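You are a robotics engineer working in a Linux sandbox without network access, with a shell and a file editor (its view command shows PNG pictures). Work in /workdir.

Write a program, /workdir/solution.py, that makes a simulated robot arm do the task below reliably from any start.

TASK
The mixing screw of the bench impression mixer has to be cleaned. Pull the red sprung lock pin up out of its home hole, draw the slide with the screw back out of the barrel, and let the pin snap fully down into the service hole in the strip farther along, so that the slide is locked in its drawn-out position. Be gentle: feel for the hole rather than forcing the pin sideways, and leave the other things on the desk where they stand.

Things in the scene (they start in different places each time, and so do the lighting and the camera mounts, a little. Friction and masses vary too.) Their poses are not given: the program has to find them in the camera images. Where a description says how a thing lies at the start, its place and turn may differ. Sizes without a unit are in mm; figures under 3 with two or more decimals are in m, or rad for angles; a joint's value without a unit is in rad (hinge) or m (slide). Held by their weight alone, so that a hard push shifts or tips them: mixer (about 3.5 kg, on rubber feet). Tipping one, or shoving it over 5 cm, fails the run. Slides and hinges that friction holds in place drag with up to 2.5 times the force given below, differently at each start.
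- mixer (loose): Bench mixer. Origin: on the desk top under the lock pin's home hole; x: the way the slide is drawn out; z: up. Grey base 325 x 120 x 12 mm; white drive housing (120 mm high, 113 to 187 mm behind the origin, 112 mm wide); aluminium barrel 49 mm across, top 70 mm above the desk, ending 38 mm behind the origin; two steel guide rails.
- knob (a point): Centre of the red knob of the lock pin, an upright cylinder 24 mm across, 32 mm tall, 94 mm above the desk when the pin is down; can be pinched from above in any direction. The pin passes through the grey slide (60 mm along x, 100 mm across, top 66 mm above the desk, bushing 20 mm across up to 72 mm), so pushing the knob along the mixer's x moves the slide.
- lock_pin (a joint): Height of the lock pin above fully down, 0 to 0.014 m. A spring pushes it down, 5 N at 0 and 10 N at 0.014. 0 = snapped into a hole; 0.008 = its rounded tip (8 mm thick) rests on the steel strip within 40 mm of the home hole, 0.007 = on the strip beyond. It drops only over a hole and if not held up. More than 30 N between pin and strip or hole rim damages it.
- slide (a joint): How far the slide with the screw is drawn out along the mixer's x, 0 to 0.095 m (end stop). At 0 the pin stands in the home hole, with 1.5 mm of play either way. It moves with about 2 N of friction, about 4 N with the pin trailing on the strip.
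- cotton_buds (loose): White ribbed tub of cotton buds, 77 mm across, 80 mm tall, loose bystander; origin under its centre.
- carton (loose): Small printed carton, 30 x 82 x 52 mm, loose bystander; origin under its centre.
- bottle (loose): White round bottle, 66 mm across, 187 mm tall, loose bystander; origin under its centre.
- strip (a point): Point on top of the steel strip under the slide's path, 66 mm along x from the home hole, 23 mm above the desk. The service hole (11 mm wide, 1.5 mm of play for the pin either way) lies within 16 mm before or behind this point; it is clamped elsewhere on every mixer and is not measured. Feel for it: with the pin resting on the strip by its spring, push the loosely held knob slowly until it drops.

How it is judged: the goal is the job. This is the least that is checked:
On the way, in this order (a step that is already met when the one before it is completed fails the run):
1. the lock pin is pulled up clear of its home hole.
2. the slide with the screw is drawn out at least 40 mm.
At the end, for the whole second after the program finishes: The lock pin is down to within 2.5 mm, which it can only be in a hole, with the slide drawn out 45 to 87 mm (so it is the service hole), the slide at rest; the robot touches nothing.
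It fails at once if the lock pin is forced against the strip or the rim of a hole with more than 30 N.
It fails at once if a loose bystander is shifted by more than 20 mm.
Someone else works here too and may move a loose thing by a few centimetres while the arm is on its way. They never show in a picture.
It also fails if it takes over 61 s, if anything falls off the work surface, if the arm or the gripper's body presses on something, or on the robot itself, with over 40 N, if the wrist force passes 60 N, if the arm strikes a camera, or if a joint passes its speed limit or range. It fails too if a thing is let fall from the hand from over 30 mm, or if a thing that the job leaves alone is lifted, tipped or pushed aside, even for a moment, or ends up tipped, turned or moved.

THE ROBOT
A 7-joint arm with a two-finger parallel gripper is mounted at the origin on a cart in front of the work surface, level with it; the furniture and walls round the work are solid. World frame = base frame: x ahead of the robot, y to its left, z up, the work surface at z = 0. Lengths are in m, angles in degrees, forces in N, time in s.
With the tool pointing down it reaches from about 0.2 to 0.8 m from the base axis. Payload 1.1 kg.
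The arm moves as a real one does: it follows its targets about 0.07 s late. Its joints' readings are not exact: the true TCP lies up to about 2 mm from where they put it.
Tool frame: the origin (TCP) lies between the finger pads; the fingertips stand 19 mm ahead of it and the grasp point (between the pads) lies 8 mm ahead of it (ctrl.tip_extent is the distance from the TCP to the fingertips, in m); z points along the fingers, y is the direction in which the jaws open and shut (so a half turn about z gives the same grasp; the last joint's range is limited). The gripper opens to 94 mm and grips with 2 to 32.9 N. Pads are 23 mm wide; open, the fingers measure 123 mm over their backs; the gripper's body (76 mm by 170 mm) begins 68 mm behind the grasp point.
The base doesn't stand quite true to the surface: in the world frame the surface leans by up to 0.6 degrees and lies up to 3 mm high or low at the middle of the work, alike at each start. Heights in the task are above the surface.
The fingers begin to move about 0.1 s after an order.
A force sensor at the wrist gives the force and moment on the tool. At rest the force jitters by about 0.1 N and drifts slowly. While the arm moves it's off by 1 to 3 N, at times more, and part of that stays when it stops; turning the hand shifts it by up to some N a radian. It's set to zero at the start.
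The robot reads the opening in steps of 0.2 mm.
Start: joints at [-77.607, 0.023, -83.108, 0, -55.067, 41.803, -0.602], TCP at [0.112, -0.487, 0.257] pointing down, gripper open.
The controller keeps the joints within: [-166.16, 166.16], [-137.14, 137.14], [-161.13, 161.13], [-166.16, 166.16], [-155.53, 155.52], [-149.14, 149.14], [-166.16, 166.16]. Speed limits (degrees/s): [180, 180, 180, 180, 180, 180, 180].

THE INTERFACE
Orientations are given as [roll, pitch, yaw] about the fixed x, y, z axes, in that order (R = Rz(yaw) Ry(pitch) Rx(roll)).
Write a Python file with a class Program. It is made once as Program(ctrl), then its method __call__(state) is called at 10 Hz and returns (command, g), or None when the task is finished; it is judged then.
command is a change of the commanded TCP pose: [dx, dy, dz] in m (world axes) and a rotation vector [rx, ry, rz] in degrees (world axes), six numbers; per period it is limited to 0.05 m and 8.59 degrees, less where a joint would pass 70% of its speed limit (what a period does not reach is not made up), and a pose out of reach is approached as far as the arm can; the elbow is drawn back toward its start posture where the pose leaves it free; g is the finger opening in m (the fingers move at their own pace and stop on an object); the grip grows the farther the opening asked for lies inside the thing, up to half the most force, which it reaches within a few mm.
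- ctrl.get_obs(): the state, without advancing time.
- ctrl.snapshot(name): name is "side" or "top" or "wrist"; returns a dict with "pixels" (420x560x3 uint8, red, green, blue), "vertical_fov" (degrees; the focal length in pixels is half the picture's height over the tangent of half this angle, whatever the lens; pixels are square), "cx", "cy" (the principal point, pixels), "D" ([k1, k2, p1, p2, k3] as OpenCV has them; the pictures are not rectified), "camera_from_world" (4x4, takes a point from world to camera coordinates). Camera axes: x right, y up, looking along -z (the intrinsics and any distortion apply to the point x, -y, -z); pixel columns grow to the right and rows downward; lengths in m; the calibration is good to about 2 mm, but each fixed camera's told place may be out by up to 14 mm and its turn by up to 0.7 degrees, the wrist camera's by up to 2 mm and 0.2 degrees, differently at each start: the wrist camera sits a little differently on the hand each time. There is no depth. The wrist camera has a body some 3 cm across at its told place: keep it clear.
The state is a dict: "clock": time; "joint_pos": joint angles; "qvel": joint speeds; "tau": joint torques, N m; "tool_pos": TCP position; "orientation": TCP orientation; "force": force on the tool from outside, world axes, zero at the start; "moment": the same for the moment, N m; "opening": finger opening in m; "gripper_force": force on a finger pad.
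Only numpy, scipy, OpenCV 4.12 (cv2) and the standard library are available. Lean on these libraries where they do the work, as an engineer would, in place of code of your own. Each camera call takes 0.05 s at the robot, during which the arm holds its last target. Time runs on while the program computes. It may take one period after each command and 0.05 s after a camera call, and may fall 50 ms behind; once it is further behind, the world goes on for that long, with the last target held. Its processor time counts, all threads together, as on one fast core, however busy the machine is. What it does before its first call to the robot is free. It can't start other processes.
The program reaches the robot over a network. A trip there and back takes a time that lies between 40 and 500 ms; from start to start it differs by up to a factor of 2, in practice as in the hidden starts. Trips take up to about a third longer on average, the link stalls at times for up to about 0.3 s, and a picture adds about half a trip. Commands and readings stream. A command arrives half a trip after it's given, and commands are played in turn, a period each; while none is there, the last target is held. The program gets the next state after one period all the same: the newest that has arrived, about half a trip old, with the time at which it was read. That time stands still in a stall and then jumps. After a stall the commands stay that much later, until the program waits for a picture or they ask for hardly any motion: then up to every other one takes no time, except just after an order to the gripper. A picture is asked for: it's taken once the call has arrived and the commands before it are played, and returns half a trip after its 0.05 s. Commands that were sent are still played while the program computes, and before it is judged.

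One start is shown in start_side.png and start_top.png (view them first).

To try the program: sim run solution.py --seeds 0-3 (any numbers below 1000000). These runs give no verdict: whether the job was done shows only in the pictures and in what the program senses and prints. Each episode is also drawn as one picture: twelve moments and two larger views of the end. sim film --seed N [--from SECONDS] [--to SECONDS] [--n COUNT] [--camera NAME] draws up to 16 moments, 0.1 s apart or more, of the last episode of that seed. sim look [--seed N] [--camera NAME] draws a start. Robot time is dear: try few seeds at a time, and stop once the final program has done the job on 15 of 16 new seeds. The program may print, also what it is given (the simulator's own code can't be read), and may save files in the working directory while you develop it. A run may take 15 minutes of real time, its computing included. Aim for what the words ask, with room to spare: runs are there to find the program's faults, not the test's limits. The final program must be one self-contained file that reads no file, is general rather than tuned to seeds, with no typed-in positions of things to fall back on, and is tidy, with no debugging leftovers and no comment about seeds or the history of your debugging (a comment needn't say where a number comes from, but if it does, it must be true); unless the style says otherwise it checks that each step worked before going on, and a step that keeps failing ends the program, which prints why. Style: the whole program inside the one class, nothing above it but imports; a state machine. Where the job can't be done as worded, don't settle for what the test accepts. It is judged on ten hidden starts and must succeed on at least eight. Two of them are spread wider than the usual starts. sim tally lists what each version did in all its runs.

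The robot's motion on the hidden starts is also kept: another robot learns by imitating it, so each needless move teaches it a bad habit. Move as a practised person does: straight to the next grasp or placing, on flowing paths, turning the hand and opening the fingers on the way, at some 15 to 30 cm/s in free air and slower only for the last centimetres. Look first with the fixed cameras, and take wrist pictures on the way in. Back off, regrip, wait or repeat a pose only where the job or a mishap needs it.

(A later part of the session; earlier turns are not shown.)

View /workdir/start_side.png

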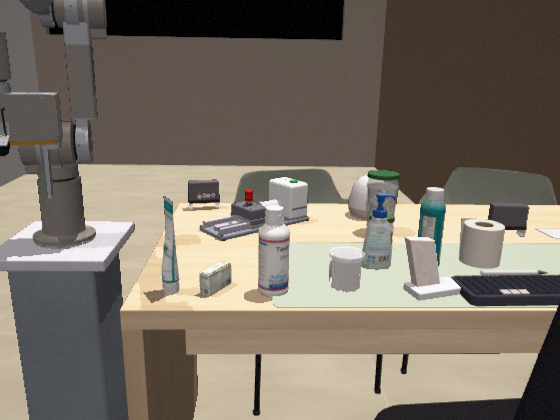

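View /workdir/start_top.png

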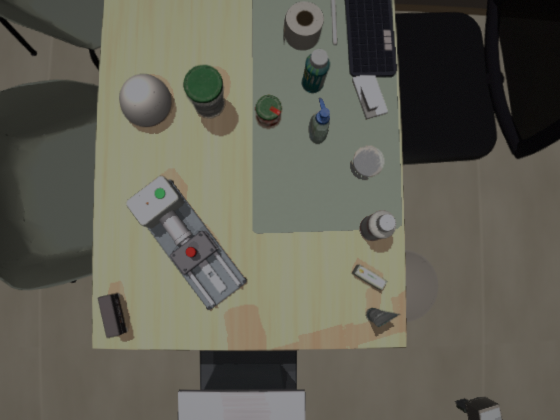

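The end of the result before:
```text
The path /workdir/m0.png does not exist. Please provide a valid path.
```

```bash
cd /workdir; sed -i "s/        print(sd,/        if fe.any(): print(sd,/" plot.py; python3 plot.py
```

View /workdir/m0.png

```text
1 top->wrist [ 13.9 -15.8] -0.3 knob [0.56  0.078] hd 185 j7 93 home [ 3.6  0.5 11. ] maxpush 12.9 drag 4.7 stop 62.2
2 top->wrist [-8.9 -2. ] -0.3 knob [ 0.596 -0.046] hd 172 j7 93 home [-0.2  0.4 11. ] maxpush 9.1 drag 3.2 stop 73.1
```

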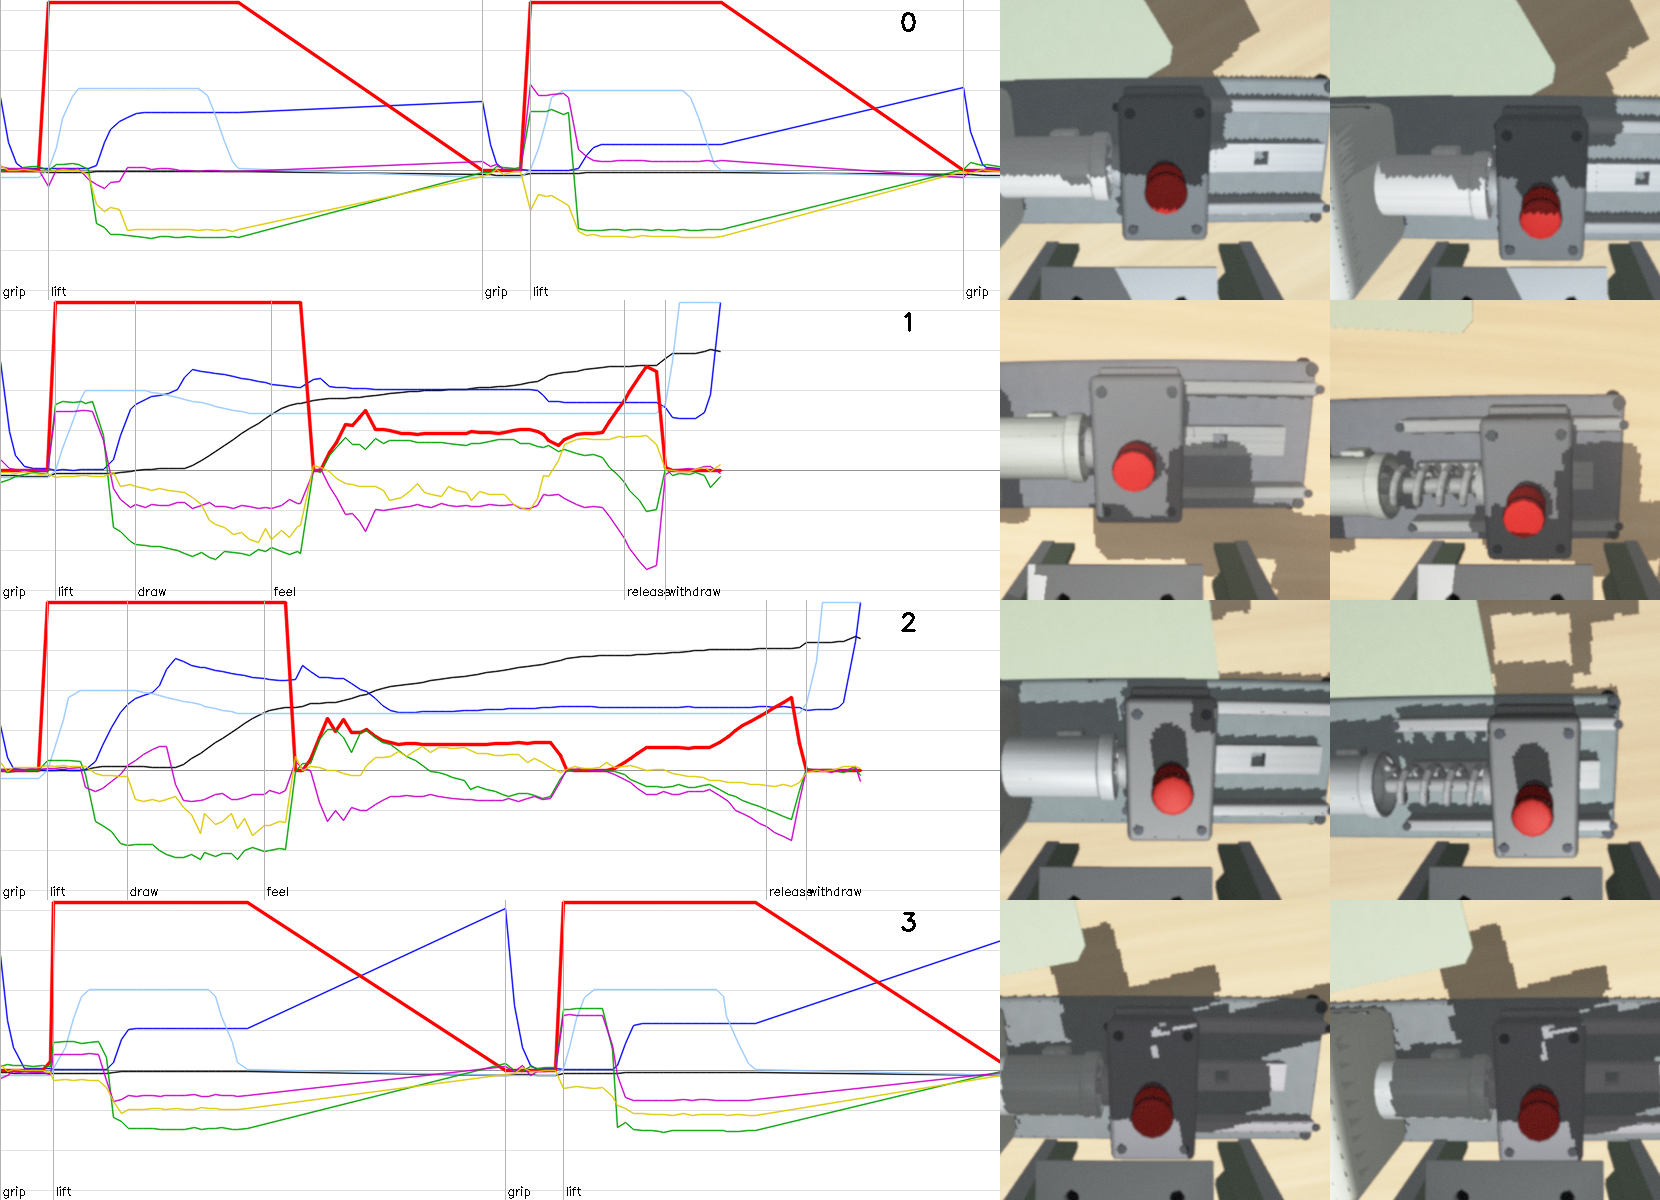

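```bash
cd /workdir; cat > c.py <<'E'
import pickle,numpy as np,sys
np.set_printoptions(precision=2,suppress=True,linewidth=220)
for f in sys.argv[1:]:
    o=pickle.load(open(f,'rb'));L=o['log'];i=[l['ph'] for l in L].index('lift');q0=L[i]['st']['joint_pos'];p0=L[i]['st']['tool_pos']
    for l in L[i-4:i+26]:
        s=l['st'];print(l['ph'][:4],'%.2f'%s['clock'],((l['tg']-p0)*1e3).round(1),((s['tool_pos']-p0)*1e3).round(1),(s['joint_pos']-q0)[[0,1,2,3,4,5]],s['tau'][:6].round(1),s['force'].round(1))
    print()
E
python3 c.py d/r_1799223531707466.pkl d/r_1799223524857900.pkl
```

```text
grip 5.57 [ 0.3 -0.3 -0.8] [ 0.2 -0.1  0.2] [-0.    0.    0.02 -0.01 -0.01 -0.01] [ 0.9 -8.9  9.5 -0.8  2.3 -0.8] [ 0.4 -0.2 -0.5]
grip 5.68 [ 0.3 -0.3 -0.8] [ 0.4 -0.   0.1] [-0.    0.    0.02 -0.01  0.02 -0.04] [-0.1 -8.9  9.3 -0.8  2.2 -0.8] [ 0.3 -0.3 -0.5]
grip 5.79 [ 0.3 -0.3 -0.8] [ 0.4 -0.   0.1] [-0.    0.    0.02 -0.01  0.02 -0.04] [-1.  -9.   9.3 -0.8  2.2 -0.7] [ 0.2 -0.2 -0.4]
grip 5.88 [ 0.3 -0.3 -0.8] [ 0.4 -0.   0.1] [-0.    0.    0.02 -0.01  0.02 -0.04] [-1.7 -9.   9.2 -0.8  2.2 -0.7] [ 0.6 -0.  -0.5]
lift 5.93 [ 0.2 -0.3  0.1] [0. 0. 0.] [0. 0. 0. 0. 0. 0.] [-2.2 -9.1  9.5 -0.8  2.3 -0.9] [-1.8  1.4  2.5]
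lift 6.08 [-0.  -0.2  2.8] [0. 0. 0.] [-0.  0.  0.  0.  0.  0.] [-3.4 -9.   9.5 -0.9  2.4 -1. ] [-1.8  1.3  2.6]
lift 6.17 [-0.4 -0.   6.4] [0. 0. 0.] [-0.  0.  0.  0.  0.  0.] [-4.3 -9.   9.4 -0.9  2.4 -1.1] [-1.8  1.4  2.6]
lift 6.28 [-0.6  0.1  9.1] [ 0. -0.  0.] [-0.  0.  0.  0.  0.  0.] [-5.1 -9.   9.5 -0.9  2.5 -1.1] [-1.8  1.3  2.4]
lift 6.38 [-0.7  0.1 10. ] [0. 0. 0.] [ 0. -0.  0.  0.  0.  0.] [ -5.9 -10.8  10.1  -1.    2.4  -1. ] [-1.9  1.4  2.4]
lift 6.49 [-0.7  0.1 10. ] [0. 0. 0.] [-0. -0.  0.  0.  0.  0.] [ -6.3 -18.9  13.3  -1.    1.5  -0. ] [-1.8  1.4  2.5]
lift 6.59 [-0.7  0.1 10. ] [-0.1 -0.   0.1] [-0.    0.    0.01 -0.    0.02  0.05] [ -6.3 -30.5  18.5  -1.1  -0.1   1.3] [1.6 1.8 0.6]
lift 6.68 [-0.7  0.1 10. ] [-0.4 -0.   0.9] [ 0.   -0.1  -0.    0.    0.02  0.17] [ -6.3 -33.1  23.4  -1.1  -2.    2.4] [ 4.4  3.  -6.9]
lift 6.78 [-0.7  0.1 10. ] [-0.9 -0.   3.7] [ 0.   -0.31  0.13  0.01 -0.13  0.38] [ -6.3 -30.   22.   -1.1  -1.6   2.2] [ 4.4  4.5 -7.4]
lift 6.87 [-0.7  0.1 10. ] [-0.9 -0.   5.1] [ 0.   -0.41  0.19  0.01 -0.2   0.44] [ -6.3 -30.8  22.6  -1.1  -1.5   2.2] [ 3.8  4.1 -8.3]
lift 6.97 [-0.7  0.1 10. ] [-0.9 -0.   5.1] [ 0.   -0.42  0.19  0.01 -0.2   0.45] [ -6.3 -31.3  22.6  -1.1  -1.6   2.3] [ 4.   4.1 -8.3]
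lift 7.05 [-0.7  0.1 10. ] [-0.9 -0.   5.1] [ 0.   -0.42  0.19  0.01 -0.2   0.45] [ -6.3 -31.3  22.6  -1.1  -1.5   2.3] [ 3.9  4.1 -8.2]
lift 7.17 [-0.7  0.1 10. ] [-0.9 -0.   5.1] [ 0.   -0.42  0.19  0.01 -0.21  0.45] [ -6.3 -31.3  22.6  -1.1  -1.5   2.3] [ 3.9  4.  -8.3]
lift 7.26 [-0.7  0.1 10. ] [-0.9 -0.   5.1] [ 0.   -0.42  0.19  0.01 -0.2   0.45] [ -6.3 -31.3  22.6  -1.1  -1.5   2.3] [ 4.   4.  -8.4]
lift 7.32 [-0.7  0.1 10. ] [-0.9 -0.   5.1] [ 0.   -0.42  0.19  0.01 -0.2   0.45] [ -6.3 -31.3  22.6  -1.1  -1.5   2.3] [ 3.9  4.1 -8.4]
lift 7.48 [-0.7  0.1 10. ] [-0.9 -0.   5.1] [ 0.   -0.42  0.19  0.01 -0.2   0.45] [ -6.3 -31.3  22.6  -1.1  -1.5   2.3] [ 3.8  3.9 -8.4]
lift 7.57 [-0.7  0.1 10. ] [-0.9 -0.   5.1] [ 0.   -0.42  0.19  0.01 -0.2   0.45] [ -6.3 -31.3  22.6  -1.1  -1.5   2.3] [ 3.9  4.  -8.5]
lift 7.68 [-0.7  0.1 10. ] [-0.9 -0.   5.1] [ 0.   -0.42  0.19  0.01 -0.21  0.45] [ -6.3 -31.3  22.6  -1.1  -1.5   2.3] [ 3.8  4.1 -8.2]
lift 7.78 [-0.7  0.1 10. ] [-0.9 -0.   5.1] [ 0.   -0.42  0.19  0.01 -0.2   0.44] [ -6.3 -31.3  22.6  -1.1  -1.5   2.3] [ 3.9  3.9 -8.4]
lift 7.87 [-0.7  0.1 10. ] [-0.9 -0.   5.1] [ 0.   -0.42  0.19  0.01 -0.2   0.45] [ -6.3 -31.3  22.5  -1.1  -1.5   2.3] [ 3.9  3.9 -8.3]
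lift 7.95 [-0.7  0.1  9.2] [-0.9 -0.   5.1] [ 0.   -0.42  0.19  0.01 -0.21  0.45] [ -6.3 -31.3  22.6  -1.1  -1.5   2.4] [ 3.8  4.  -8.3]
lift 8.03 [-0.7  0.1  6.7] [-0.9 -0.   5.1] [ 0.   -0.41  0.19  0.01 -0.2   0.45] [ -6.3 -31.3  22.5  -1.1  -1.5   2.4] [ 3.9  4.1 -8.2]
lift 8.17 [-0.7  0.1  3.3] [-0.9 -0.   5.1] [ 0.   -0.42  0.19  0.01 -0.2   0.45] [ -6.3 -31.3  22.5  -1.1  -1.5   2.4] [ 3.9  4.1 -8.4]
lift 8.23 [-0.7  0.1  0.8] [-0.9 -0.   5.1] [ 0.   -0.42  0.19  0.01 -0.2   0.45] [ -6.3 -31.4  22.5  -1.1  -1.5   2.4] [ 3.9  4.  -8.4]
lift 8.36 [-0.7  0.1  0. ] [-0.9 -0.   5.1] [ 0.   -0.42  0.19  0.01 -0.2   0.45] [ -6.3 -30.5  22.   -1.1  -1.4   2.3] [ 3.8  4.  -8.3]
back 8.49 [-0.7  0.1  0. ] [-0.9 -0.   5.1] [ 0.   -0.42  0.19  0.01 -0.2   0.45] [ -6.3 -25.   18.3  -1.1  -0.6   1.3] [ 3.9  4.  -8.4]

grip 6.42 [-0.2  0.4 -1. ] [-0.2  0.   0.2] [ 0.   -0.02  0.01 -0.   -0.02  0.05] [ -8.6 -14.    9.8  -0.8   2.4  -0.8] [ 0.1 -0.5 -0.3]
grip 6.53 [-0.2  0.4 -1. ] [-0.1  0.   0. ] [-0.    0.    0.01  0.   -0.    0.02] [ -8.6 -13.1   9.7  -0.8   2.4  -0.8] [ 0.1 -0.5 -0.1]
grip 6.64 [-0.2  0.4 -1. ] [0.  0.  0.1] [ 0.    0.    0.01  0.   -0.    0.01] [ -8.6 -12.8   9.8  -0.8   2.3  -0.8] [-0.2 -0.4 -0.1]
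grip 6.73 [-0.2  0.4 -1. ] [0. 0. 0.] [ 0.    0.    0.01  0.   -0.    0.  ] [ -8.6 -12.5   9.9  -0.8   2.2  -0.8] [-0.1 -0.5 -0.2]
lift 6.85 [-0.2  0.4 -0.1] [0. 0. 0.] [0. 0. 0. 0. 0. 0.] [ -8.6 -12.   10.2  -0.8   2.1  -0.8] [-0.2 -0.6  1.1]
lift 6.93 [-0.2  0.3  2.6] [ 0.  0. -0.] [ 0. -0. -0.  0.  0. -0.] [ -8.6 -11.6  10.4  -0.8   2.   -0.8] [-0.3 -0.6  1.1]
lift 7.05 [-0.1  0.1  6.3] [-0. -0.  0.] [-0. -0. -0.  0.  0. -0.] [ -8.6 -11.   10.7  -0.9   1.8  -0.9] [-0.3 -0.7  1. ]
lift 7.11 [-0.1  0.   9.1] [-0.  0. -0.] [ 0. -0. -0.  0.  0. -0.] [ -8.7 -11.8  11.5  -0.9   1.6  -0.8] [-0.3 -0.5  1.1]
lift 7.25 [-0.1  0.  10. ] [-0.  0. -0.] [-0. -0. -0.  0. -0.  0.] [ -9.1 -18.   17.   -0.9   0.3   0.6] [-0.4 -0.5  0.9]
lift 7.32 [-0.1  0.  10. ] [-0.1  0.   0. ] [ 0.   -0.    0.    0.    0.01  0.03] [ -9.4 -23.4  21.8  -0.9  -0.7   1.5] [ 2.1 -0.9 -0.6]
lift 7.44 [-0.1  0.  10. ] [-1.8  0.2  1.1] [ 0.    0.01  0.17  0.   -0.2   0.37] [-10.1 -34.1  24.3  -0.9  -0.8   1.8] [ 2.7 -0.1 -6.5]
lift 7.53 [-0.1  0.  10. ] [-2.   0.2  3.1] [ 0.    0.01  0.43  0.01 -0.37  0.58] [-10.4 -40.3  23.6  -1.   -0.7   1.8] [ 2.3  0.2 -7. ]
lift 7.64 [-0.1  0.  10. ] [-2.   0.2  5.3] [ 0.   -0.1   0.58  0.01 -0.5   0.71] [-10.9 -38.7  24.5  -1.   -0.3   1.5] [ 1.5  0.3 -7.9]
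lift 7.75 [-0.1  0.  10. ] [-2.   0.2  7.1] [ 0.   -0.24  0.63  0.01 -0.57  0.77] [-11.3 -38.8  25.5  -1.    0.    1.3] [ 0.7  0.5 -9.3]
draw 7.84 [-0.3  0.  10. ] [-2.   0.2  8.2] [-0.   -0.33  0.65  0.01 -0.61  0.8 ] [-10.5 -39.2  26.1  -1.    0.3   1. ] [-0.5  0.7 -9.5]
draw 7.94 [-1.4  0.2  9.9] [-2.   0.1  8.9] [-0.02 -0.38  0.67  0.02 -0.64  0.82] [-11.1 -39.6  26.6  -1.1   0.7   0.8] [-0.7  3.7 -9.5]
draw 8.04 [-3.6  0.5  9.7] [-2.   0.1  9.4] [-0.02 -0.41  0.69  0.02 -0.66  0.83] [-11.3 -39.9  27.2  -1.2   1.    0.5] [-1.4  4.  -9.4]
draw 8.15 [-6.6  0.9  9.5] [-1.9  0.1  9.7] [-0.02 -0.45  0.69  0.02 -0.66  0.84] [-11.4 -40.5  26.9  -1.2   1.3   0.1] [-2.   3.8 -9.4]
draw 8.24 [-9.9  1.4  9.3] [-1.8  0.  10.6] [-0.02 -0.53  0.69  0.02 -0.66  0.84] [-11.4 -41.7  23.1  -1.3   1.2  -0.6] [ -2.3   4.1 -10.2]
draw 8.33 [-13.2   1.8   9.1] [-1.6  0.  12.5] [-0.02 -0.73  0.69  0.02 -0.73  0.81] [-11.2 -42.7  14.3  -1.3   1.6  -1.7] [ -2.5   3.8 -10.7]
draw 8.44 [-16.4   2.3   8.8] [-1.6  0.  13.9] [-0.02 -1.16  0.34  0.02 -0.77  0.4 ] [-10.7 -41.7  13.   -1.4   0.9  -0.7] [  2.3   2.9 -11. ]
draw 8.54 [-19.7   2.7   8.6] [-3.6  0.2 13.6] [-0.02 -1.67 -0.33  0.02 -0.76  0.02] [-10.1 -40.5  12.6  -1.5  -0.3  -0.2] [  4.5   4.  -11. ]
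draw 8.64 [-23.    3.2   8.4] [-7.1  0.6 13. ] [-0.02 -2.19 -1.01  0.03 -0.87 -0.23] [ -9.6 -40.2  12.9  -1.5  -0.3  -0.2] [  4.7   4.8 -10.7]
draw 8.75 [-26.3   3.6   8.2] [-10.6   1.   12.9] [-0.02 -2.75 -1.67  0.04 -1.03 -0.52] [ -9.1 -39.9  12.6  -1.5  -0.4  -0.1] [  4.8   7.2 -11.3]
draw 8.81 [-29.6   4.1   7.9] [-12.5   1.1  12.8] [-0.02 -3.05 -2.02  0.03 -1.12 -0.66] [ -8.8 -39.7  12.6  -1.5  -0.4  -0.2] [  4.4   4.7 -10.4]
draw 8.95 [-32.8   4.5   7.7] [-17.1   1.5  12.5] [-0.02 -3.76 -2.88  0.03 -1.33 -1.03] [ -8.2 -39.3  12.5  -1.5  -0.4  -0.2] [  3.9   6.1 -10.9]
draw 9.03 [-36.1   5.    7.5] [-19.6   1.7  12.4] [-0.02 -4.14 -3.33  0.03 -1.45 -1.21] [ -7.8 -39.1  12.5  -1.5  -0.4  -0.2] [  3.7   5.8 -10.5]
draw 9.14 [-39.1   5.4   7.3] [-23.4   2.   12.1] [-0.02 -4.73 -4.03  0.03 -1.63 -1.5 ] [ -7.3 -38.8  12.5  -1.5  -0.4  -0.2] [  4.3   4.8 -10.5]
draw 9.22 [-41.3   5.7   7.1] [-26.1   2.3  12. ] [-0.02 -5.15 -4.52  0.03 -1.75 -1.7 ] [ -6.8 -38.5  12.4  -1.5  -0.4  -0.2] [  4.6   6.5 -11.3]
draw 9.31 [-42.4   5.8   7. ] [-28.8   2.5  11.8] [-0.02 -5.57 -5.01  0.03 -1.88 -1.91] [ -6.4 -38.3  12.4  -1.5  -0.4  -0.2] [  4.3   5.4 -10.2]
```

```bash
cd /workdir; cat > c.py <<'E'
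import pickle,numpy as np,sys
np.set_printoptions(precision=2,suppress=True,linewidth=220)
def show(f,which,a,b,stp=1):
    o=pickle.load(open(f,'rb'));L=o['log'];I=[i for i in range(1,len(L)) if L[i]['ph']=='lift' and L[i-1]['ph']!='lift']
    for w in which:
      i=I[w];q0=L[i]['st']['joint_pos'];p0=L[i]['st']['tool_pos'];az=np.arctan2(p0[1],p0[0]);M=np.array([[np.cos(az),np.sin(az),0],[-np.sin(az),np.cos(az),0],[0,0,1]])
      for l in L[i+a:i+b:stp]:
        s=l['st'];print(l['ph'][:4],'%.2f'%s['clock'],(M@(l['tg']-p0)*1e3).round(1),(M@(s['tool_pos']-p0)*1e3).round(1),(s['joint_pos']-q0)[[0,1,2,4,5]],s['tau'][[0,1,2,4,5]].round(1),(M@s['force']).round(1))
      print()
show('d/r_1799223529143614.pkl',(0,1,2),-1,13)
show('d/r_1799223524538064.pkl',(0,),-1,75,2)
E
python3 c.py
```

```text
grip 6.72 [-0.4  0.5 -1.1] [-0.2  0.1  0. ] [ 0.01 -0.    0.   -0.02  0.02] [ -8.6 -12.6   9.8   2.3  -0.8] [ 0.7 -0.4  0.1]
lift 6.84 [-0.3  0.4 -0.1] [0. 0. 0.] [0. 0. 0. 0. 0.] [ -8.  -12.1  10.    1.8  -0.5] [ 2.5 -1.5 -0.3]
lift 6.94 [-0.1  0.2  2.6] [-0.  0. -0.] [-0. -0. -0.  0. -0.] [ -8.1 -11.7  10.1   1.9  -0.6] [ 0.6 -0.4  0.4]
lift 7.02 [ 0.3 -0.1  6.3] [-0.  0. -0.] [-0.  0. -0.  0. -0.] [ -8.  -11.3  10.2   1.8  -0.6] [ 0.5 -0.4  0.4]
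lift 7.14 [ 0.5 -0.3  9.1] [ 0.  0. -0.] [-0. -0. -0.  0. -0.] [ -7.9 -10.9  10.6   1.5  -0.6] [ 0.6 -0.4  0.5]
lift 7.22 [ 0.6 -0.4 10. ] [-0.  0. -0.] [ 0. -0. -0.  0. -0.] [ -8.  -11.8  12.3   1.1  -0.3] [ 0.5 -0.4  0.4]
lift 7.34 [ 0.6 -0.4 10. ] [-0.  0.  0.] [ 0.   -0.   -0.    0.01  0.01] [ -8.9 -16.8  19.2  -0.1   1.1] [ 1.9 -0.6 -0.3]
lift 7.44 [ 0.6 -0.4 10. ] [-0.5  0.1  0.4] [ 0.    0.01  0.06 -0.01  0.19] [ -9.9 -23.3  24.6  -1.2   2.1] [ 4.4  2.2 -6.9]
lift 7.55 [ 0.6 -0.4 10. ] [-0.6  0.1  3.3] [ 0.    0.01  0.43 -0.21  0.52] [-11.1 -29.8  23.1  -1.2   2.2] [ 5.3  2.7 -7.5]
lift 7.62 [ 0.6 -0.4 10. ] [-0.6  0.2  4.9] [ 0.    0.01  0.64 -0.35  0.68] [-11.7 -33.5  23.2  -1.1   2.1] [ 4.5  2.6 -8.4]
lift 7.73 [ 0.6 -0.4 10. ] [-0.6  0.2  5.9] [ 0.    0.01  0.77 -0.44  0.76] [-12.5 -38.4  23.7  -1.    2.1] [ 4.5  2.9 -8.4]
lift 7.83 [ 0.6 -0.4 10. ] [-0.6 -0.   6.4] [-0.02 -0.01  0.81 -0.48  0.79] [-12.  -38.7  24.1  -0.9   2. ] [ 4.4  6.  -8.4]
lift 7.94 [ 0.6 -0.4 10. ] [-0.6  0.   6.9] [-0.02 -0.06  0.82 -0.49  0.8 ] [-12.2 -38.3  24.2  -0.9   2. ] [ 4.3  6.  -8.6]
lift 8.04 [ 0.6 -0.4 10. ] [-0.6 -0.   7. ] [-0.02 -0.06  0.82 -0.5   0.8 ] [-12.2 -38.6  24.2  -0.9   2. ] [ 4.3  5.9 -8.8]

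grip 12.75 [ 1.1 -0.2 -0.8] [ 1.3 -0.6  0.1] [-0.01  0.01  0.01  0.08 -0.15] [ -8.6 -13.9   9.5   2.4  -0.8] [ 0.7 -0.3  0. ]
lift 12.87 [ 0.8 -0.   0.1] [0. 0. 0.] [0. 0. 0. 0. 0.] [ -8.6 -13.9  10.    2.7  -1.6] [-5.8  9.5  7. ]
lift 12.97 [-0.2  0.5  2.8] [-0.   0.1 -0. ] [ 0.  0. -0. -0. -0.] [ -8.6 -13.8   9.8   2.7  -1.6] [-5.6  7.   7.1]
lift 13.07 [-1.5  1.1  6.4] [-0.  0. -0.] [ 0. -0. -0. -0.  0.] [ -8.6 -13.8   9.8   2.7  -1.6] [-5.4  7.3  7.1]
lift 13.13 [-2.5  1.6  9.1] [-0.   0.1 -0. ] [ 0.  0. -0. -0.  0.] [ -8.6 -13.8   9.8   2.7  -1.6] [-5.7  7.2  7.3]
lift 13.28 [-2.8  1.8 10. ] [-0.   0.1 -0. ] [ 0.  0. -0.  0. -0.] [ -7.3 -23.6   9.6   1.9  -1.2] [-5.4  8.1  6.6]
lift 13.35 [-2.8  1.8 10. ] [-0.   0.1 -0. ] [ 0.   -0.   -0.   -0.01 -0.01] [ -6.3 -31.8   9.4   1.4  -0.7] [-4.7  8.   6.8]
lift 13.47 [-2.8  1.8 10. ] [-0.4  0.   0.3] [ 0.   -0.11 -0.1  -0.03 -0.06] [ -4.1 -39.6  12.3  -0.2   0.5] [ 2.5  7.4 -7.6]
lift 13.57 [-2.8  1.8 10. ] [-0.4  0.   1.9] [ 0.   -0.3  -0.14 -0.07 -0.07] [ -3.5 -37.1  11.8  -0.6   1.3] [ 3.5  7.3 -7.9]
lift 13.66 [-2.8  1.8 10. ] [-0.5  0.1  2.9] [ 0.   -0.41 -0.14 -0.11 -0.07] [ -3.3 -38.   11.7  -0.7   1.5] [ 3.9  7.  -7.9]
lift 13.76 [-2.8  1.8 10. ] [-0.5  0.1  3.3] [ 0.   -0.45 -0.14 -0.13 -0.07] [ -3.4 -37.8  11.7  -0.7   1.6] [ 4.1  7.1 -7.9]
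lift 13.88 [-2.8  1.8 10. ] [-0.5  0.1  3.3] [ 0.   -0.45 -0.14 -0.13 -0.07] [ -3.4 -37.8  11.7  -0.7   1.6] [ 4.1  7.2 -7.8]
lift 13.97 [-2.8  1.8 10. ] [-0.5  0.1  3.3] [ 0.   -0.45 -0.14 -0.13 -0.07] [ -3.4 -37.8  11.7  -0.7   1.6] [ 4.1  7.2 -7.7]
lift 14.05 [-2.8  1.8 10. ] [-0.5  0.   3.3] [ 0.   -0.45 -0.14 -0.13 -0.07] [ -3.4 -37.8  11.8  -0.7   1.6] [ 4.   7.2 -7.8]

grip 18.91 [ 1.1 -0.3 -0.9] [ 0.4 -0.5  0.1] [ 0.01  0.    0.    0.02 -0.06] [ -8.6 -12.9   9.8   2.7  -1.3] [-9.6  6.9  6.2]
lift 19.01 [ 0.9 -0.2  0. ] [0. 0. 0.] [0. 0. 0. 0. 0.] [ -8.6 -12.9   9.7   2.7  -1.6] [-5.5  0.9  7.1]
lift 19.10 [0.2 0.1 2.7] [ 0. -0.  0.] [-0. -0.  0. -0.  0.] [ -8.6 -12.9   9.7   2.7  -1.6] [-5.3  1.   7.3]
lift 19.20 [-0.7  0.6  6.4] [0. 0. 0.] [ 0.  0.  0. -0. -0.] [ -8.6 -12.9   9.8   2.7  -1.6] [-5.3  0.9  7.3]
lift 19.32 [-1.5  0.9  9.1] [ 0. -0.  0.] [-0. -0.  0. -0. -0.] [ -8.6 -13.2   9.8   2.7  -1.6] [-5.4  1.   7.2]
lift 19.40 [-1.7  1.1 10. ] [ 0. -0.  0.] [-0.  0.  0. -0. -0.] [ -8.2 -16.3  10.1   2.4  -1.4] [-5.5  0.8  7.3]
lift 19.48 [-1.7  1.1 10. ] [ 0. -0.  0.] [-0.  0.  0. -0. -0.] [ -7.3 -24.6  10.8   1.7  -0.8] [-5.5  1.   7.1]
lift 19.62 [-1.7  1.1 10. ] [-0.2 -0.   0.2] [-0.   -0.04 -0.01 -0.04 -0.01] [ -5.4 -38.3  12.7   0.3   0.6] [ 0.8  1.3 -6.6]
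lift 19.72 [-1.7  1.1 10. ] [-0.5  0.   1.9] [-0.   -0.21 -0.01 -0.13  0.01] [ -3.8 -40.3  14.6  -0.6   1.7] [ 3.   1.3 -7.1]
lift 19.82 [-1.7  1.1 10. ] [-0.7  0.   5.2] [-0.   -0.53 -0.01 -0.22  0.12] [ -2.4 -37.3  16.3  -1.2   2.2] [ 4.8  1.7 -7.6]
lift 19.89 [-1.7  1.1 10. ] [-0.9  0.1  6.8] [ 0.   -0.69 -0.01 -0.28  0.16] [ -2.1 -36.4  16.8  -1.3   2.3] [ 5.1  3.1 -8.5]
lift 19.96 [-1.7  1.1 10. ] [-0.9  0.1  7.3] [ 0.   -0.74 -0.01 -0.29  0.17] [ -2.1 -37.7  16.8  -1.2   2.3] [ 5.5  3.2 -8.3]
lift 20.12 [-1.7  1.1 10. ] [-0.9  0.1  7.3] [ 0.   -0.74 -0.01 -0.29  0.17] [ -2.1 -38.2  16.8  -1.2   2.3] [ 5.4  3.3 -8.5]
lift 20.21 [-1.7  1.1 10. ] [-0.9  0.1  7.3] [ 0.   -0.74 -0.01 -0.29  0.17] [ -2.1 -38.2  16.8  -1.2   2.3] [ 5.5  3.4 -8.6]

grip 6.94 [ 1.2  0.4 -1. ] [ 1.5 -0.   0.2] [-0.    0.01  0.02  0.08 -0.17] [ -7.4 -10.9   9.2   2.3  -0.8] [0.4 0.3 0.1]
lift 7.12 [0.  0.3 2.7] [0. 0. 0.] [ 0. -0.  0. -0. -0.] [ -7.3 -10.7   9.7   2.6  -1.6] [-6.9  1.1  9.1]
lift 7.36 [-2.1  0.2  9.1] [-0.  0.  0.] [-0. -0.  0. -0.  0.] [ -7.3 -10.6   9.8   2.5  -1.7] [-7.  1.  9.]
lift 7.50 [-2.4  0.1 10. ] [ 0. -0.  0.] [-0. -0. -0.  0. -0.] [ -7.5 -16.    9.9   2.1  -1.4] [-7.   1.2  9.1]
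lift 7.76 [-2.4  0.1 10. ] [-0.4  0.   1.3] [ 0.   -0.19 -0.05 -0.12 -0.07] [ -8.4 -39.1  12.6  -0.6   1.6] [ 2.6  0.1 -6.6]
lift 7.97 [-2.4  0.1 10. ] [-1.8  0.   7.6] [-0.   -0.86 -0.05 -0.41  0.16] [ -9.  -34.7  15.1  -1.2   2.1] [ 5.1  1.4 -8.4]
draw 8.16 [-3.8  0.2  9.9] [-2.8  0.1  8.9] [ 0.   -1.01 -0.05 -0.55  0.26] [ -9.5 -36.2  17.4  -1.2   2.2] [ 5.1  2.  -8.9]
draw 8.34 [-9.   0.5  9.5] [-3.2  0.1  9.4] [ 0.   -1.07 -0.05 -0.6   0.3 ] [-10.1 -36.3  19.5  -1.2   2.2] [ 4.9  1.9 -9.1]
draw 8.56 [-15.6   0.9   9.1] [-3.4  0.1 10.1] [ 0.   -1.15 -0.05 -0.65  0.31] [-10.1 -37.8  16.4  -1.2   1.9] [ 4.5  2.3 -9.5]
draw 8.75 [-22.2   1.2   8.6] [-5.1  0.1 12.6] [ 0.   -1.66 -0.32 -0.79  0.27] [ -9.4 -38.   10.7  -1.3   0.4] [  5.4   3.  -10.3]
draw 8.96 [-28.8   1.6   8.2] [-11.7   0.3  12.2] [ 0.01 -2.67 -1.49 -1.1  -0.2 ] [ -8.5 -36.7  11.5  -1.3   0.5] [  4.8   6.  -10.4]
draw 9.14 [-35.4   2.    7.7] [-17.6   0.6  11.9] [ 0.01 -3.6  -2.55 -1.38 -0.63] [ -7.6 -36.2  11.3  -1.4   0.5] [ 5.2  6.8 -9.7]
draw 9.37 [-41.8   2.3   7.3] [-25.    0.9  11.4] [ 0.01 -4.74 -3.84 -1.72 -1.13] [ -6.6 -35.5  11.3  -1.4   0.5] [ 5.2  7.5 -9.9]
draw 9.57 [-45.1   2.5   7. ] [-31.5   1.1  11.1] [ 0.01 -5.75 -4.97 -2.03 -1.57] [ -5.6 -35.   11.1  -1.4   0.5] [ 5.6  8.7 -9.4]
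feel 9.74 [-46.2   2.6   7. ] [-37.3   1.2  10.7] [ 0.01 -6.64 -5.95 -2.3  -1.93] [ -4.8 -34.1  11.3  -1.4   0.5] [ 5.6  8.3 -9.1]
feel 9.96 [-47.8   2.7   7. ] [-42.8   1.2  10.4] [ 0.01 -7.48 -6.87 -2.56 -2.25] [ -4.2 -32.4  11.9  -1.3   0.4] [  4.5   8.1 -10. ]
feel 10.10 [-49.3   2.8   7. ] [-44.    1.2  10.3] [ 0.01 -7.66 -7.07 -2.61 -2.31] [ -4.1 -33.3  11.6  -1.3   0.4] [ 4.9  6.6 -9.9]
feel 10.35 [-50.9   2.9   7. ] [-46.5   0.9  11.4] [-0.   -8.05 -7.34 -2.82 -2.35] [ -0.6 -27.7   8.7  -0.1  -0.8] [ 0.1 -0.4  0.2]
feel 10.55 [-52.5   2.9   7. ] [-47.    0.9  10.3] [-0.   -8.27 -7.71 -2.8  -2.72] [  4.3 -26.1   6.   -0.2   0.2] [3.7 0.8 3.3]
feel 10.75 [-54.1   3.    7. ] [-47.5   0.9  10.2] [ 0.   -8.51 -7.98 -2.79 -2.93] [  6.9 -25.4   4.8  -0.7   0.9] [5.8 1.4 3.7]
feel 10.91 [-54.7   3.1   7. ] [-48.1   0.9  10.2] [-0.   -8.7  -8.19 -2.78 -3.04] [  7.1 -25.6   4.5  -1.1   1.3] [8.1 1.5 3.1]
feel 11.13 [-55.3   3.1   7. ] [-49.9   0.9  10.1] [ 0.   -8.99 -8.51 -2.79 -3.07] [  7.4 -25.2   5.   -1.7   0.8] [5.5 2.1 3.8]
feel 11.36 [-55.9   3.1   7. ] [-51.2   1.   10.1] [ 0.   -9.19 -8.72 -2.79 -3.07] [  7.5 -25.    5.2  -2.    0.5] [5.1 3.1 4.2]
feel 11.56 [-56.5   3.2   7. ] [-51.7   0.9  10.1] [ 0.   -9.28 -8.83 -2.79 -3.09] [  7.6 -25.1   5.4  -2.1   0.5] [4.7 1.4 4. ]
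feel 11.74 [-57.1   3.2   7. ] [-52.1   1.   10.1] [-0.   -9.37 -8.92 -2.79 -3.12] [  7.7 -25.1   5.3  -2.3   0.5] [5.1 2.7 3.9]
feel 11.95 [-57.7   3.2   7. ] [-52.6   0.9  10.1] [ 0.   -9.47 -9.03 -2.79 -3.15] [  7.8 -25.1   5.3  -2.4   0.5] [4.9 1.6 3.8]
feel 12.17 [-58.3   3.3   7. ] [-53.    1.   10.1] [ 0.   -9.57 -9.13 -2.79 -3.18] [  7.9 -25.1   5.4  -2.6   0.5] [4.9 2.4 3.6]
feel 12.34 [-59.9   3.4   7. ] [-53.7   1.   10. ] [ 0.   -9.65 -9.22 -2.84 -3.21] [  8.  -25.    5.3  -2.4   0.5] [5.  2.3 3.8]
feel 12.57 [-61.5   3.4   7. ] [-54.4   1.   10. ] [ 0.   -9.76 -9.33 -2.87 -3.23] [  8.1 -25.    5.3  -2.4   0.6] [4.9 2.7 4.3]
feel 12.76 [-63.1   3.5   7. ] [-55.3   1.   10. ] [ 0.   -9.94 -9.52 -2.91 -3.31] [  8.4 -25.1   5.2  -2.5   0.6] [4.8 3.9 4.4]
feel 12.97 [-64.7   3.6   7. ] [-57.    1.1  10.1] [  0.   -10.21  -9.79  -2.98  -3.4 ] [  8.6 -25.    5.2  -2.6   0.6] [5.4 4.6 3.8]
feel 13.13 [-66.3   3.7   7. ] [-59.6   0.9   9.3] [ -0.01 -10.4  -10.06  -3.14  -3.42] [  8.9 -27.    7.7  -1.5   0.4] [3.4 0.4 3.3]
feel 13.32 [-67.9   3.8   7. ] [-63.    0.8   8.5] [  0.1  -10.63 -10.36  -3.37  -3.45] [  9.9 -25.5   6.5  -1.5   0. ] [ 3.3 -1.5  2.8]
feel 13.54 [-69.5   3.9   7. ] [-64.1   1.1   8.5] [  0.2  -10.89 -10.65  -3.41  -3.6 ] [ 11.1 -25.5   6.1  -2.3   0.4] [ 4.4 -4.2  2.6]
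feel 13.76 [-71.1   4.    7. ] [-65.9   1.2   8.4] [  0.21 -11.17 -10.93  -3.51  -3.69] [ 11.2 -25.3   6.1  -2.1   0.4] [ 4.6 -4.2  2.5]
feel 13.96 [-72.7   4.1   7. ] [-67.    1.3   8.4] [  0.22 -11.42 -11.18  -3.54  -3.83] [ 11.4 -25.6   6.   -2.4   0.8] [ 5.9 -4.2  0.9]
rele 14.14 [-73.    4.1   7. ] [-67.3   1.3   8.5] [  0.22 -11.64 -11.41  -3.53  -4.02] [ 11.5 -26.2   5.8  -2.9   1.5] [ 8.6 -4.6 -1.1]
rele 14.34 [-73.    4.1   7. ] [-67.6   1.3   8.5] [  0.22 -11.87 -11.65  -3.52  -4.23] [ 11.7 -27.    5.5  -3.5   2.3] [11.5 -4.9 -3.3]
```

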